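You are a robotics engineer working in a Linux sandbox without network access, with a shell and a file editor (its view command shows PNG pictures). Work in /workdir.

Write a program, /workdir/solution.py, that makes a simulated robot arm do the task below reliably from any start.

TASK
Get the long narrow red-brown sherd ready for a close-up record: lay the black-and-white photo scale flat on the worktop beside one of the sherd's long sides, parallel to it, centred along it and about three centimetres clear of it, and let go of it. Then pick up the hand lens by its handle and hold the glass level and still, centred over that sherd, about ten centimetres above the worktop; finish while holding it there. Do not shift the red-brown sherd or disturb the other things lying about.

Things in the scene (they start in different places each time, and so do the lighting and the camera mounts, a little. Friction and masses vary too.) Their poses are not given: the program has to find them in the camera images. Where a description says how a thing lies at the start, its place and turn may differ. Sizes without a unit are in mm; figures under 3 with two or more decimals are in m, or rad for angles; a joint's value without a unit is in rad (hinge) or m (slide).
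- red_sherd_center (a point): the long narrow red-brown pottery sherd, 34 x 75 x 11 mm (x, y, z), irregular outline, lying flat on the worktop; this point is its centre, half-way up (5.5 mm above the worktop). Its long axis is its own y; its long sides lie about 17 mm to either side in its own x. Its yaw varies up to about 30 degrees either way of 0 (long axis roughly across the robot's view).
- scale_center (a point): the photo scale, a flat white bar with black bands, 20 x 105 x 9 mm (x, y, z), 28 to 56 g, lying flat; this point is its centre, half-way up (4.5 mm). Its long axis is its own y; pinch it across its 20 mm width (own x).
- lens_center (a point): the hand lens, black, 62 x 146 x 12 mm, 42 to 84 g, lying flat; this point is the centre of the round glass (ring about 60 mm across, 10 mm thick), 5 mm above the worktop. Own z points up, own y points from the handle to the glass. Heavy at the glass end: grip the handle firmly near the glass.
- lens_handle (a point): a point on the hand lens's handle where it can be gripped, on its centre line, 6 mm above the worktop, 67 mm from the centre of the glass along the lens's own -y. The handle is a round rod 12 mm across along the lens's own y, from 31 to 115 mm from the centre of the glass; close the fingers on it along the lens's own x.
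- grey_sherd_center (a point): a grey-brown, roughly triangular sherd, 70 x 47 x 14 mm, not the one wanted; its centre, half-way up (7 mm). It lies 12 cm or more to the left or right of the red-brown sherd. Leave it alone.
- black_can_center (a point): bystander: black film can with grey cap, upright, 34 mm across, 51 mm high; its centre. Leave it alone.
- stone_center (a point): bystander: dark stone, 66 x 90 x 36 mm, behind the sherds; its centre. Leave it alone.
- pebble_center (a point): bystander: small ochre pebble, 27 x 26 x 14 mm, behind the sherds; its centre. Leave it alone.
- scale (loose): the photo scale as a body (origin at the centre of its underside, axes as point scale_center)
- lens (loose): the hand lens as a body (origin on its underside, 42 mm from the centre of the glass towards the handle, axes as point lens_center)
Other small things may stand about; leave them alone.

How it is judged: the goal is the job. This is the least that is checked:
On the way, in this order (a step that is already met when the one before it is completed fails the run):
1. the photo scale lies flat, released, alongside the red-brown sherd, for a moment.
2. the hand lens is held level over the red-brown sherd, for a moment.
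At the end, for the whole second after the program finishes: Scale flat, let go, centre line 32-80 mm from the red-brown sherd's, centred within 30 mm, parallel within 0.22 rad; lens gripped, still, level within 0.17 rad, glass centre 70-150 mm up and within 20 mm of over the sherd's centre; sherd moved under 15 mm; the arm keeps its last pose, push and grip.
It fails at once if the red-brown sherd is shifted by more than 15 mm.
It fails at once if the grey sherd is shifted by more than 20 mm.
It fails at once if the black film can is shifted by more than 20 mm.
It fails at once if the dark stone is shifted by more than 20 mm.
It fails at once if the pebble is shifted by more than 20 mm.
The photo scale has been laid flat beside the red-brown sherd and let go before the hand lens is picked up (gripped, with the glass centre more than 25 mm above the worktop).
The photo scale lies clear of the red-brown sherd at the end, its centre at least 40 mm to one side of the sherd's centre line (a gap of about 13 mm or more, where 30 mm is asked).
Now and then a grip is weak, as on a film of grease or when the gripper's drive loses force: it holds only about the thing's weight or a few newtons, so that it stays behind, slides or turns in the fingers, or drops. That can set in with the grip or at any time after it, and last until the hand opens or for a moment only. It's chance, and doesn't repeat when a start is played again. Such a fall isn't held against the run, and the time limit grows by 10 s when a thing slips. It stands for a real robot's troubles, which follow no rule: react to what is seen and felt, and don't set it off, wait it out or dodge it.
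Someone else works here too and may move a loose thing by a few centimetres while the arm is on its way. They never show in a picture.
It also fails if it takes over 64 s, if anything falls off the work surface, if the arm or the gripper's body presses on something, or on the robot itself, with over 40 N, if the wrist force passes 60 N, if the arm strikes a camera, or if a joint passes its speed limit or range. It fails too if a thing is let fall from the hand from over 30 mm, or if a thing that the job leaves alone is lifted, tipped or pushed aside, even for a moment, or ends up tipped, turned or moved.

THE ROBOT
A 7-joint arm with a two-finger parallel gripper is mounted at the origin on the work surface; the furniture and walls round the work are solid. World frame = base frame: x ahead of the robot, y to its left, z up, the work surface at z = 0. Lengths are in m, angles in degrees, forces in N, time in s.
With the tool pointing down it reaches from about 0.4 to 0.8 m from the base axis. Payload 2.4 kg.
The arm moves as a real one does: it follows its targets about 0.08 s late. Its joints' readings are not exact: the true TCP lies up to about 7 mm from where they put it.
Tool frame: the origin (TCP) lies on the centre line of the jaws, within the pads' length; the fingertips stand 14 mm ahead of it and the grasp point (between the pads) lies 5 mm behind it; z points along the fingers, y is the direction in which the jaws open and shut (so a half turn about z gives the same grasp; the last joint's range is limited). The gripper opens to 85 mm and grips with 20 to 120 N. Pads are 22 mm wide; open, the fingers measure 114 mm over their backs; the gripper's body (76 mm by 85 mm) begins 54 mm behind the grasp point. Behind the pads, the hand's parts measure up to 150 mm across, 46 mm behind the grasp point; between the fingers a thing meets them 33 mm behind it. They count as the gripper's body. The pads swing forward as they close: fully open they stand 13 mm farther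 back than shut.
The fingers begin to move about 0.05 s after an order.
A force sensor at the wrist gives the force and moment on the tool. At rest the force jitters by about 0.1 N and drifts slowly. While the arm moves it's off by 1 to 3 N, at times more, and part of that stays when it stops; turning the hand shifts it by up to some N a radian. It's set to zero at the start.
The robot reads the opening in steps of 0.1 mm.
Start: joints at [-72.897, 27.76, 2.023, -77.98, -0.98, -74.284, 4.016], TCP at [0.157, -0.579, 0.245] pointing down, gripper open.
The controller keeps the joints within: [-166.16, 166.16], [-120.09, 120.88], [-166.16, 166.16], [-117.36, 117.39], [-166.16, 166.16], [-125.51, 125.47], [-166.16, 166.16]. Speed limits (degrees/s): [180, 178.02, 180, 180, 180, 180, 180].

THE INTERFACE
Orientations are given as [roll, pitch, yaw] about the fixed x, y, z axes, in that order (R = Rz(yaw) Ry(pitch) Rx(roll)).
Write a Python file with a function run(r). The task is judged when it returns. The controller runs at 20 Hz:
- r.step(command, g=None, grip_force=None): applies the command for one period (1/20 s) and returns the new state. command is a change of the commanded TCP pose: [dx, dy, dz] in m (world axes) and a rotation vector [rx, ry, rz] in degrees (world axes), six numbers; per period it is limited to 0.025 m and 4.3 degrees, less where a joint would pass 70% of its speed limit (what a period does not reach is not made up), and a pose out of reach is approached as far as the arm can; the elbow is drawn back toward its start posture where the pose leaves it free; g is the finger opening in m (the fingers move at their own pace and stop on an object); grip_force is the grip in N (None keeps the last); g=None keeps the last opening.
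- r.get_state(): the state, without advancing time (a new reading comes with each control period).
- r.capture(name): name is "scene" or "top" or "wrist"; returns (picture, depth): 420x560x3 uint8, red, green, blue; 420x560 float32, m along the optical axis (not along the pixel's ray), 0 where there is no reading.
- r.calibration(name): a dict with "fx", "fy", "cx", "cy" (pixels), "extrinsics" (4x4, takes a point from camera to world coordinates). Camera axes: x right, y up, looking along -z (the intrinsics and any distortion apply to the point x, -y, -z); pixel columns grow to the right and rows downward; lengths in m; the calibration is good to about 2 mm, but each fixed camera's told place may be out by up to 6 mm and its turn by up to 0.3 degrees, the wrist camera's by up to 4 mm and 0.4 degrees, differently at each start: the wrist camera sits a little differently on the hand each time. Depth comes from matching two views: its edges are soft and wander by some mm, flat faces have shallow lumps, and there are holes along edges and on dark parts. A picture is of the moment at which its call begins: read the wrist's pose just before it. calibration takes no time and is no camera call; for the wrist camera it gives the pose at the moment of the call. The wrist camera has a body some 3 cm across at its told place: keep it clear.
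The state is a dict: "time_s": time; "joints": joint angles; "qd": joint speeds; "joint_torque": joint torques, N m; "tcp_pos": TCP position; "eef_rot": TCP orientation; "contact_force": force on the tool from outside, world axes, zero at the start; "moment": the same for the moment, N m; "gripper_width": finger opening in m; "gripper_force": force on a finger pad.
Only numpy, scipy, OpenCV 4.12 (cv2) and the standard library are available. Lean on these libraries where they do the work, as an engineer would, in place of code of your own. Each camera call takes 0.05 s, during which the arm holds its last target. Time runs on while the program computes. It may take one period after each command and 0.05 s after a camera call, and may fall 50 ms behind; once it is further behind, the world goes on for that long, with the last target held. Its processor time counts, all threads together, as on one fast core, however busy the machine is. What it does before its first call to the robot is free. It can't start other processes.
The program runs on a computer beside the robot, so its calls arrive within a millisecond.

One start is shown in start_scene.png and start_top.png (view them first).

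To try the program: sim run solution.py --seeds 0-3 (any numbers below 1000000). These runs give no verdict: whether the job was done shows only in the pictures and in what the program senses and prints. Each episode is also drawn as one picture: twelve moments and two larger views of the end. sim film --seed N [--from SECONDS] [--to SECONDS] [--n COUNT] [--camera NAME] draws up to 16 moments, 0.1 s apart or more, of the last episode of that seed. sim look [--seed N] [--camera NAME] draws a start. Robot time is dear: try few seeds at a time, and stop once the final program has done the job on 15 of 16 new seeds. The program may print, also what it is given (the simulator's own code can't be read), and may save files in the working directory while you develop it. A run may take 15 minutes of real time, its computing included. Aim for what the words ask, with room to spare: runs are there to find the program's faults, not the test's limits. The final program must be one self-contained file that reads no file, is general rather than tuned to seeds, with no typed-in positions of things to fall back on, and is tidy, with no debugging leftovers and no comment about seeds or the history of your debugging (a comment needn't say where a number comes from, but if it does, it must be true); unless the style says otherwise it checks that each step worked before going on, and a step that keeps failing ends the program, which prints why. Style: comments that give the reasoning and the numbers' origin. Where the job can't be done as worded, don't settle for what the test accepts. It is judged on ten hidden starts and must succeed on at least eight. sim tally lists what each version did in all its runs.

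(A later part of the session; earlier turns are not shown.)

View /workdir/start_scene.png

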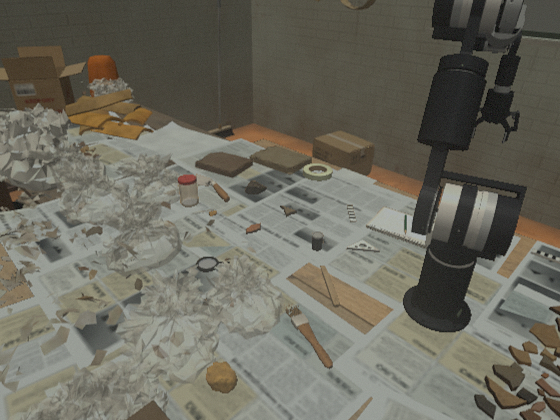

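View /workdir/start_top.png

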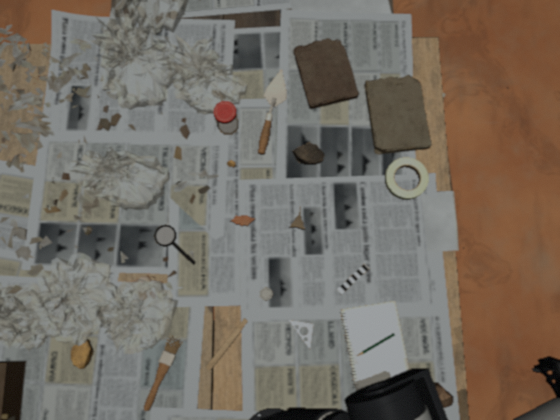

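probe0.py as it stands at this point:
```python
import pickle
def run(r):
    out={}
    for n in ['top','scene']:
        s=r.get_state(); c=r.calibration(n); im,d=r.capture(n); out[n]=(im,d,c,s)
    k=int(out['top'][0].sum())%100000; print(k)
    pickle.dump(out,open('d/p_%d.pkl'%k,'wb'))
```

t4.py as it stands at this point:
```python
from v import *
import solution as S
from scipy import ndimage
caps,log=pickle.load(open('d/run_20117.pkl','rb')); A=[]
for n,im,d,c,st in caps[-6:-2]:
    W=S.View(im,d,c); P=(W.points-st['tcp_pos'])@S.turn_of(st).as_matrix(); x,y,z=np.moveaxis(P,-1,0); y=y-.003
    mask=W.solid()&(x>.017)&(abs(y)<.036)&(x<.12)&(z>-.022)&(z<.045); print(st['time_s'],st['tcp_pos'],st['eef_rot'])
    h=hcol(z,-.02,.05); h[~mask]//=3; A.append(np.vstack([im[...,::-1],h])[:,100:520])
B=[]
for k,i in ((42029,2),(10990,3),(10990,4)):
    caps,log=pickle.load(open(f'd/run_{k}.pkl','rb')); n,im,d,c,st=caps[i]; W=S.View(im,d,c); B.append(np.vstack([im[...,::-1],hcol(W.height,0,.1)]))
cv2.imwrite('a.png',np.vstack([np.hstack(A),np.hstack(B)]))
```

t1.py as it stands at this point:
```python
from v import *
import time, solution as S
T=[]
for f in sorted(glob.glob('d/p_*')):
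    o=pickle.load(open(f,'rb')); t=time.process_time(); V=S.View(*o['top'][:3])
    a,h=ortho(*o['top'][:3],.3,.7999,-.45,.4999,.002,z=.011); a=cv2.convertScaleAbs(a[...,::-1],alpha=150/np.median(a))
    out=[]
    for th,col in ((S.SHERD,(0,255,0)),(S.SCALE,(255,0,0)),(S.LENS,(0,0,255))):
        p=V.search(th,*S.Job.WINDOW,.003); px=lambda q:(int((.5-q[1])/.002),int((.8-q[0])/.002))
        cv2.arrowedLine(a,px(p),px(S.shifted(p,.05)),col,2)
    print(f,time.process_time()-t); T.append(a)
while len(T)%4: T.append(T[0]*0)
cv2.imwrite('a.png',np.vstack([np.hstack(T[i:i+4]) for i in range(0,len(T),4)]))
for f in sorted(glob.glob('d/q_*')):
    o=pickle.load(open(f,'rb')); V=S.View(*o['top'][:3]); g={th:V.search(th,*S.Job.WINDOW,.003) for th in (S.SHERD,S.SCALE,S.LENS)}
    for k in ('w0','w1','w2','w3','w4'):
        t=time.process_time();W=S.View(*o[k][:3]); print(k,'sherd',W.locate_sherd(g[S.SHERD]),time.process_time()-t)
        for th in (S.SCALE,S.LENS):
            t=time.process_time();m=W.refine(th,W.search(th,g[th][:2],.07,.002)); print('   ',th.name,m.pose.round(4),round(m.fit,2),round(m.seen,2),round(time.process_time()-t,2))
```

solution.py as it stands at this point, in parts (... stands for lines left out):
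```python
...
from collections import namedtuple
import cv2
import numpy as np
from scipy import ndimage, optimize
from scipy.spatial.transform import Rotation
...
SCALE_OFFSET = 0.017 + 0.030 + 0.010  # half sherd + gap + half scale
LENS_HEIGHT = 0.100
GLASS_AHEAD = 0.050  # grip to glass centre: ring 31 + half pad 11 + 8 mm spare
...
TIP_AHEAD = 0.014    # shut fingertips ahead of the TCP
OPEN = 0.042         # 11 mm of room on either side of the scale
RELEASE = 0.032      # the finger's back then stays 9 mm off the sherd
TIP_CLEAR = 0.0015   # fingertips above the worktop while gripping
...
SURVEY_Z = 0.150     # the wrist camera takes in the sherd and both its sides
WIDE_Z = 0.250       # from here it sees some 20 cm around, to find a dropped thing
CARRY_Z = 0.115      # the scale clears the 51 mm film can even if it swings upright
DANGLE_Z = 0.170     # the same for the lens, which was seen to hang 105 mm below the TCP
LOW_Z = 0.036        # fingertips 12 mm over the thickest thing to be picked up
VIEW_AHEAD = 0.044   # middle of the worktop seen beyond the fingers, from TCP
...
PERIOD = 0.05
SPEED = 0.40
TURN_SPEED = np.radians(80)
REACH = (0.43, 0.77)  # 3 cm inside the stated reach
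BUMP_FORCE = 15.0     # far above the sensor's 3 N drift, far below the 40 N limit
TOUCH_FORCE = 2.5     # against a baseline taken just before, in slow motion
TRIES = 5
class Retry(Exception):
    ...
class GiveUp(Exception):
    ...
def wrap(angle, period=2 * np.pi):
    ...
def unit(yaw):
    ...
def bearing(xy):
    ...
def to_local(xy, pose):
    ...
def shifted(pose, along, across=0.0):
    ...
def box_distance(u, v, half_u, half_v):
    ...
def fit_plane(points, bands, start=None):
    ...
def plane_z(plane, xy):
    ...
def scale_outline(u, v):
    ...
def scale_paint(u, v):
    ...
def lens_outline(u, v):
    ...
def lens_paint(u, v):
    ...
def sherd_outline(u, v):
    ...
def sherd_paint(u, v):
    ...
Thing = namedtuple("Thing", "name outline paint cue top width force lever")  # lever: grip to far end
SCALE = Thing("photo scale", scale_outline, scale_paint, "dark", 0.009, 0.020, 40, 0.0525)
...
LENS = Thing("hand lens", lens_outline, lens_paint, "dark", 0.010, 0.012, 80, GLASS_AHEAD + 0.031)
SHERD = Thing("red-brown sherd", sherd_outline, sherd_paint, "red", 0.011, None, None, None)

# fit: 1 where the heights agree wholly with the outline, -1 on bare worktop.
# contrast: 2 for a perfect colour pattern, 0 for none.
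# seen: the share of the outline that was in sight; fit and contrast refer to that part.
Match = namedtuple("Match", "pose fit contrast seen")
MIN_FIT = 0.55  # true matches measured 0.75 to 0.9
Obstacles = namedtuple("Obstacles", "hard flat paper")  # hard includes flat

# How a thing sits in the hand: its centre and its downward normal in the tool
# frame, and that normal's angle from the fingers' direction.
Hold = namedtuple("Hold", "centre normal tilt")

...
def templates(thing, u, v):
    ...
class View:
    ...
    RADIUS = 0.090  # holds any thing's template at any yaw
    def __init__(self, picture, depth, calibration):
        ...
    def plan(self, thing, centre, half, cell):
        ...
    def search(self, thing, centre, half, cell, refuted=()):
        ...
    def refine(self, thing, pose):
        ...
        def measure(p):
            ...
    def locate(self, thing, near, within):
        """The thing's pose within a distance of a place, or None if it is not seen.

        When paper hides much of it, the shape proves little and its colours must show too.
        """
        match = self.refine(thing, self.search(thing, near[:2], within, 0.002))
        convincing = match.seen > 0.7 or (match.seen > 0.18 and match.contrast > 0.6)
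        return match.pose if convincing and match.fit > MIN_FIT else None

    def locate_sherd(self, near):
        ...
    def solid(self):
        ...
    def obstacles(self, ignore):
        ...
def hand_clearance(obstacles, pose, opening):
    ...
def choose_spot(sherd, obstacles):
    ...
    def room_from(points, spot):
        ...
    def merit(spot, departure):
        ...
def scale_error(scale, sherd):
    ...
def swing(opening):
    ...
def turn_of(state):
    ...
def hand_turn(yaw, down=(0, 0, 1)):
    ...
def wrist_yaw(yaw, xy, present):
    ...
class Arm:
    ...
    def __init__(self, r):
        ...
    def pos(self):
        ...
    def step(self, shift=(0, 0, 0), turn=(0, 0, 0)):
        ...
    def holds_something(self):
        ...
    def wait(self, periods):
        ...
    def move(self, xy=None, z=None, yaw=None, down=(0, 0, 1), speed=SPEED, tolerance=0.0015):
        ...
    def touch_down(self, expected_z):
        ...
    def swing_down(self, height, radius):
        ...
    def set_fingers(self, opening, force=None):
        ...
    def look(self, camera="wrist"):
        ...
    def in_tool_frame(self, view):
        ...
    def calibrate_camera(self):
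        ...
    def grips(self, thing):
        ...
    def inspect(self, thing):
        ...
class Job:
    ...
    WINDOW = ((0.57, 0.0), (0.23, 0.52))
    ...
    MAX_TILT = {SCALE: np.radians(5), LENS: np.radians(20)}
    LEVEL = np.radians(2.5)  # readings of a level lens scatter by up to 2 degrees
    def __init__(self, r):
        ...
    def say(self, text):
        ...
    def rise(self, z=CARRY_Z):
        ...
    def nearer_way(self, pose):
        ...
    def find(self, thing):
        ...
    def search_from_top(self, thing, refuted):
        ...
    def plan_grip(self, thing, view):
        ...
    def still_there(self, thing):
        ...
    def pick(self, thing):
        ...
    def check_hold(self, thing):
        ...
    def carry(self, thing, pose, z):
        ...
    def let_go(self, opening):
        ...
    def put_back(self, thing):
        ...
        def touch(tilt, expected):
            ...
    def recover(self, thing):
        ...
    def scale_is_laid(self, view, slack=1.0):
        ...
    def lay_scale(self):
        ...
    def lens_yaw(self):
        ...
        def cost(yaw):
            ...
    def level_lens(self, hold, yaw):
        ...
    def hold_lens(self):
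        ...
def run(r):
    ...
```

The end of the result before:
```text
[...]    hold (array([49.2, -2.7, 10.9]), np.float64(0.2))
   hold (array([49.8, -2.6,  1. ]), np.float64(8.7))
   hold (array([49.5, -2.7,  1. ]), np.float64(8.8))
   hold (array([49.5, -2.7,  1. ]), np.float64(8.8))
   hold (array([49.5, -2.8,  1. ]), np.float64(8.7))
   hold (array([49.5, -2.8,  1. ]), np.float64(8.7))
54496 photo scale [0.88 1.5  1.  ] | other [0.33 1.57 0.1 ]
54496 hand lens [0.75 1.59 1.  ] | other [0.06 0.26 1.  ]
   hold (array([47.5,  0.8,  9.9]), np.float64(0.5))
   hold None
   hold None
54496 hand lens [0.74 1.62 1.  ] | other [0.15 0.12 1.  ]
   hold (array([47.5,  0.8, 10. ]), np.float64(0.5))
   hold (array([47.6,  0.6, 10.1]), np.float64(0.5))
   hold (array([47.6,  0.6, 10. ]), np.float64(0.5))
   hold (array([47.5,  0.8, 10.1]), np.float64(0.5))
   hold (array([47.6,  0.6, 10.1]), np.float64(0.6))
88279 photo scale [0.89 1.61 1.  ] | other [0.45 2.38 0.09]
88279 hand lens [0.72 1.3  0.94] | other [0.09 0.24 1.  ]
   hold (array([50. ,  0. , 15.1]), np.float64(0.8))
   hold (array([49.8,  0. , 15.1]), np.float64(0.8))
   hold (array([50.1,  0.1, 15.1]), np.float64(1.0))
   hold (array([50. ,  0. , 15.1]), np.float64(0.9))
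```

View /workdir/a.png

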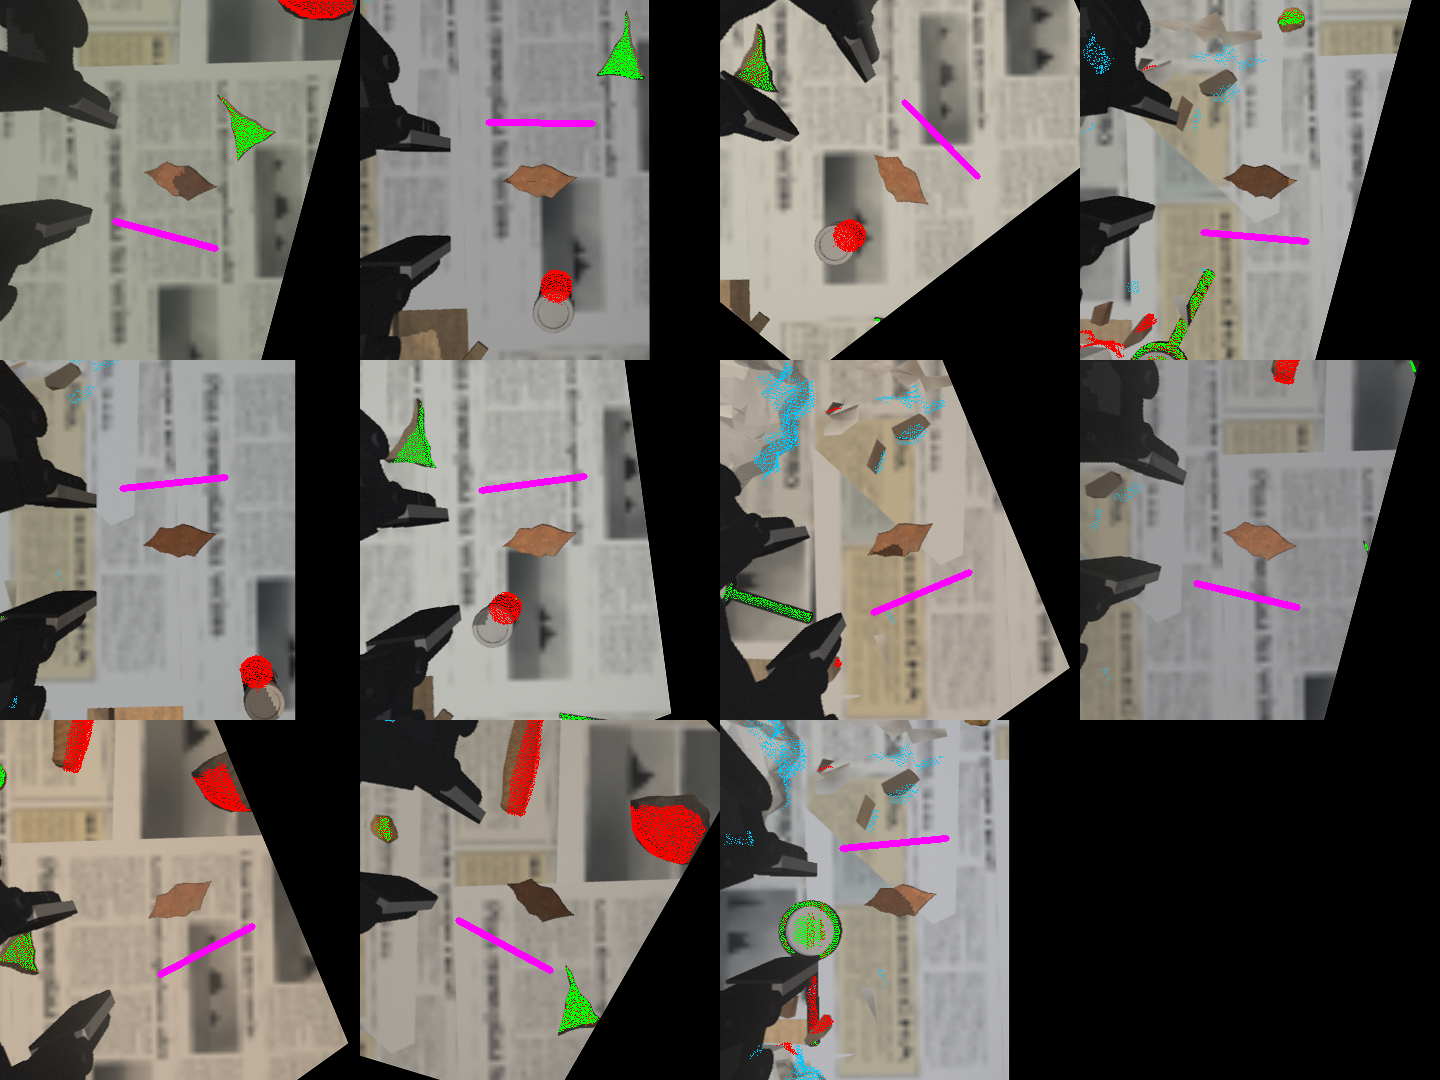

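```bash
cd /workdir; sed -i 's/match.contrast > 0.6)/match.contrast > MIN_CONTRAST)/; s/^MIN_FIT = 0.55  # true matches measured 0.75 to 0.9/MIN_FIT = 0.55       # true matches measured 0.7 to 0.9\nMIN_CONTRAST = 0.85  # true matches measured 1.2 to 1.8/' solution.py
python3 -c "
import pickle
caps,log=pickle.load(open('d/run_20117.pkl','rb'))
for s,a in log:
    if 27<s['time_s']<28.2: print(round(s['time_s'],2),s['tcp_pos'][2].round(4),s['contact_force'].round(1),round(s['gripper_width'],4),round(s['gripper_force']),a)"
cat solution.py devtail.py > dev.py; sim run dev.py --seeds 100,102,105 | grep -v -e locate_sh -e calib
mkdir -p old; mv d/p_* old; sim run probe0.py --seeds 200-223 >/dev/null; sed -i '/^for f in sorted(glob.glob(.d\/q_/,$d; s/print(f,time.process_time()-t); //' t1.py; python3 t1.py
```

View /workdir/a.png

```text
27.02 0.0148 [ 0.4 -1.5  0. ] 0.024 0 (0.024, 40)
27.12 0.0152 [ 0.5 -1.5 -0.2] 0.024 0 (0.0, 80)
27.17 0.0152 [ 0.2 -1.6 -0.2] 0.0181 0 (0.0, 80)
27.22 0.0154 [-0.5 -1.7  4. ] 0.0108 21 (0.0, 80)
27.27 0.0156 [ 0.1 -1.5  0. ] 0.0083 78 (0.0, 80)
27.32 0.0158 [ 0.3 -1.5 -0.6] 0.0083 78 (0.0, 80)
27.37 0.0159 [ 0.4 -1.5 -0.6] 0.0083 78 (0.0, 80)
27.42 0.0158 [ 0.3 -1.7 -0.6] 0.0083 78 (0.0, 80)
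27.47 0.0157 [ 0.3 -1.5 -0.6] 0.0083 78 (0.0, 80)
27.52 0.0159 [ 0.5 -1.5 -0.7] 0.0083 78 (0.0, 80)
27.57 0.0165 [ 0.1 -1.5 -1.4] 0.0083 78 (0.0, 80)
27.62 0.0184 [ 0.4 -1.8 -1.2] 0.0083 78 (0.0, 80)
27.67 0.0219 [ 0.1 -1.3 -1.2] 0.0083 78 (0.0, 80)
27.72 0.0269 [ 0.5 -1.2 -1.3] 0.0083 78 (0.0, 80)
27.77 0.0331 [ 0.2 -1.4 -1.5] 0.0083 78 (0.0, 80)
27.82 0.0403 [ 0.2 -1.8 -0.6] 0.0083 78 (0.0, 80)
27.87 0.0482 [ 0.2 -1.8 -0.7] 0.0112 12 (0.0, 80)
27.92 0.0566 [ 0.6 -1.8 -1.3] 0.0089 61 (0.0, 80)
27.97 0.0655 [ 0.7 -1.3 -1.2] 0.0081 78 (0.0, 80)
28.02 0.0749 [ 0.7 -1.2 -1.2] 0.0081 78 (0.0, 80)
28.07 0.0845 [ 1.  -1.2 -0.9] 0.0081 78 (0.0, 80)
28.12 0.0942 [ 0.2 -1.9 -1.3] 0.0081 78 (0.0, 80)
28.17 0.104 [ 0.1 -2.4 -1.1] 0.0081 78 (0.0, 80)
seed 100: ran (39.36 s, 1.21 s of it while the program computed)
  peaks (forces smoothed over 0.04 s; joint_speed as a share of its limit): {'wrist_N': 14.12, 'joint_speed': 0.37}
  printed:
           refine ('photo scale', [0.3904, 0.3982, 0.9505], 0.82, 1.35, 0.49)
           refine ('photo scale', [0.3957, 0.4064, 4.0793], 0.8, 1.6, 0.47)
           refine ('photo scale', [0.3963, 0.4058, 4.1073], 0.82, 1.29, 0.45)
           touch_down (10.6, 'vs expected -0.5', [45.0, 39.0, 6.0, -97.0, -6.0, -44.0, -0.0])
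           refine ('photo scale', [0.3961, 0.4056, 4.1136], 0.82, 1.24, 0.43)
           inspect (12.3, 0.018407999999999997, 41, ([65.6, -2.4, 8.3], 0.5))
           inspect (14.8, 0.018407999999999997, 41, ([29.1, -0.6, 8.0], 0.3))
           touch_down (17.1, 'vs expected -1.5', [3.0, 35.0, -2.0, -105.0, 2.0, -40.0, -75.0])
           refine ('photo scale', [0.5205, 0.0095, 1.3363], 0.89, 1.73, 1.0)
     18.8 s  scale is off by 0.9 mm across, 1.8 mm along, 1.2 degrees
           refine ('hand lens', [0.5212, -0.1749, 3.3003], 0.76, 1.45, 1.0)
           refine ('hand lens', [0.5211, -0.1756, 3.2984], 0.76, 1.52, 1.0)
           touch_down (26.6, 'vs expected -0.3', [-7.0, 41.0, -11.0, -96.0, 10.0, -44.0, 148.0])
           refine ('hand lens', [0.521, -0.1759, 3.2977], 0.77, 1.48, 0.96)
     28.3 s  the load has slipped out of the fingers
           refine ('hand lens', [0.5205, -0.1735, 3.2964], 0.77, 1.47, 1.0)
           refine ('hand lens', [0.5211, -0.1741, 3.2953], 0.77, 1.53, 1.0)
           touch_down (32.6, 'vs expected -0.4', [-12.0, 39.0, -4.0, -98.0, 4.0, -43.0, 153.0])
           refine ('hand lens', [0.5209, -0.1744, 3.2999], 0.77, 1.49, 0.96)
           inspect (34.8, 0.008216, 78, ([51.3, 0.2, 10.2], 0.5))
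           inspect (36.3, 0.008216, 78, ([51.2, 0.1, 10.3], 0.5))
           inspect (37.2, 0.008216, 78, ([51.5, 0.0, 10.3], 0.6))
     37.2 s  glass is off by 1.7 mm, 0.7 degrees
           refine ('photo scale', [0.5193, 0.0099, 1.3398], 0.9, 1.34, 0.94)
     37.3 s  scale is off by 2.2 mm across, 2.0 mm along, 1.4 degrees
           inspect (37.9, 0.008216, 78, ([51.4, -0.4, 10.3], 0.8))
     37.9 s  glass is off by 1.6 mm, 0.7 degrees
     37.9 s  done
    log 10990
seed 102: ran (32.78 s, 1.08 s of it while the program computed)
  peaks (forces smoothed over 0.04 s; joint_speed as a share of its limit): {'wrist_N': 10.02, 'joint_speed': 0.51}; upsets: ['scale was moved 26 mm at 2.0 s']
  printed:
           refine ('photo scale', [0.5308, -0.3292, 5.3966], 0.88, 1.58, 1.0)
           refine ('photo scale', [0.5311, -0.3294, 5.3986], 0.89, 1.68, 1.0)
           refine ('photo scale', [0.5312, -0.3297, 5.4031], 0.88, 1.53, 1.0)
           touch_down (10.8, 'vs expected 0.5', [-30.0, 45.0, 2.0, -85.0, -2.0, -49.0, 24.0])
           refine ('photo scale', [0.5311, -0.3297, 5.4044], 0.86, 1.73, 0.91)
           inspect (12.5, 0.019136, 23, ([-0.6, 0.1, 8.9], 0.4))
           inspect (15.7, 0.019136, 23, ([-0.6, 0.0, 8.8], 0.5))
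           touch_down (17.9, 'vs expected -1.6', [25.0, 36.0, -1.0, -103.0, 1.0, -41.0, 90.0])
           refine ('photo scale', [0.4922, 0.1821, 5.1072], 0.89, 1.61, 1.0)
     19.8 s  scale is off by 1.3 mm across, 0.4 mm along, 0.0 degrees
           refine ('hand lens', [0.4874, 0.3559, 1.2638], 0.77, 1.43, 1.0)
           refine ('hand lens', [0.4875, 0.356, 1.2627], 0.75, 1.45, 0.98)
           touch_down (25.9, 'vs expected 0.5', [35.0, 42.0, 7.0, -91.0, -6.0, -47.0, -28.0])
           refine ('hand lens', [0.4876, 0.3559, 1.2619], 0.77, 1.4, 0.93)
           inspect (28.0, 0.00832, 78, ([49.7, -0.2, 10.7], 0.5))
           inspect (29.7, 0.00832, 78, ([49.6, -0.4, 10.7], 0.4))
           inspect (30.6, 0.00832, 78, ([49.7, -0.5, 10.7], 0.4))
     30.6 s  glass is off by 1.4 mm, 0.3 degrees
           refine ('photo scale', [0.4933, 0.1826, 5.1149], 0.89, 1.61, 1.0)
     30.7 s  scale is off by 0.1 mm across, 0.5 mm along, 0.4 degrees
           inspect (31.3, 0.00832, 78, ([49.9, -0.4, 10.7], 0.5))
     31.3 s  glass is off by 1.1 mm, 0.5 degrees
     31.3 s  done
    log 42029
seed 105: ran (34.08 s, 1.02 s of it while the program computed)
  peaks (forces smoothed over 0.04 s; joint_speed as a share of its limit): {'wrist_N': 12.83, 'joint_speed': 0.39}; upsets: ['scale was moved 29 mm at 2.0 s']
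  printed:
           refine ('photo scale', [0.5271, -0.3555, 1.6545], 0.86, 1.41, 0.81)
           refine ('photo scale', [0.5271, -0.3554, 1.6521], 0.85, 1.41, 0.97)
           refine ('photo scale', [0.527, -0.3558, 1.652], 0.87, 1.49, 0.99)
           touch_down (10.7, 'vs expected -0.4', [-32.0, 46.0, 2.0, -83.0, -2.0, -50.0, 56.0])
           refine ('photo scale', [0.527, -0.3559, 1.6507], 0.89, 1.56, 0.95)
           inspect (12.4, 0.018407999999999997, 41, ([0.4, 0.0, 8.2], 0.5))
           inspect (15.7, 0.018407999999999997, 41, ([0.5, 0.1, 8.1], 0.5))
           touch_down (17.8, 'vs expected -0.7', [22.0, 37.0, -1.0, -102.0, 1.0, -42.0, 116.0])
           refine ('photo scale', [0.5067, 0.1638, 1.4938], 0.88, 1.7, 0.99)
     19.6 s  scale is off by 0.5 mm across, 0.1 mm along, 0.5 degrees
           refine ('hand lens', [0.4158, 0.2384, 2.6689], 0.78, 1.47, 0.79)
           refine ('hand lens', [0.4159, 0.2384, 2.6662], 0.8, 1.52, 0.89)
           touch_down (27.8, 'vs expected -0.5', [30.0, 32.0, 4.0, -111.0, -3.0, -37.0, -117.0])
           refine ('hand lens', [0.4162, 0.2383, 2.6651], 0.8, 1.41, 0.89)
           inspect (29.9, 0.00832, 78, ([63.0, -0.3, 9.5], 0.2))
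           inspect (31.4, 0.00832, 78, ([62.8, 0.3, 9.6], 0.5))
           inspect (32.2, 0.00832, 78, ([62.6, -0.4, 9.5], 0.1))
     32.2 s  glass is off by 1.0 mm, 0.1 degrees
           refine ('photo scale', [0.5067, 0.1637, 1.4901], 0.9, 1.55, 0.93)
     32.2 s  scale is off by 0.5 mm across, 0.1 mm along, 0.3 degrees
           inspect (32.6, 0.00832, 78, ([63.0, -0.3, 9.6], 0.1))
     32.6 s  glass is off by 0.8 mm, 0.1 degrees
     32.6 s  done
    log 20117
seed 100 drawn, picture: /workdir/pics/film_62_100.png
seed 102 drawn, picture: /workdir/pics/film_62_102.png
seed 105 drawn, picture: /workdir/pics/film_62_105.png
3 run
```

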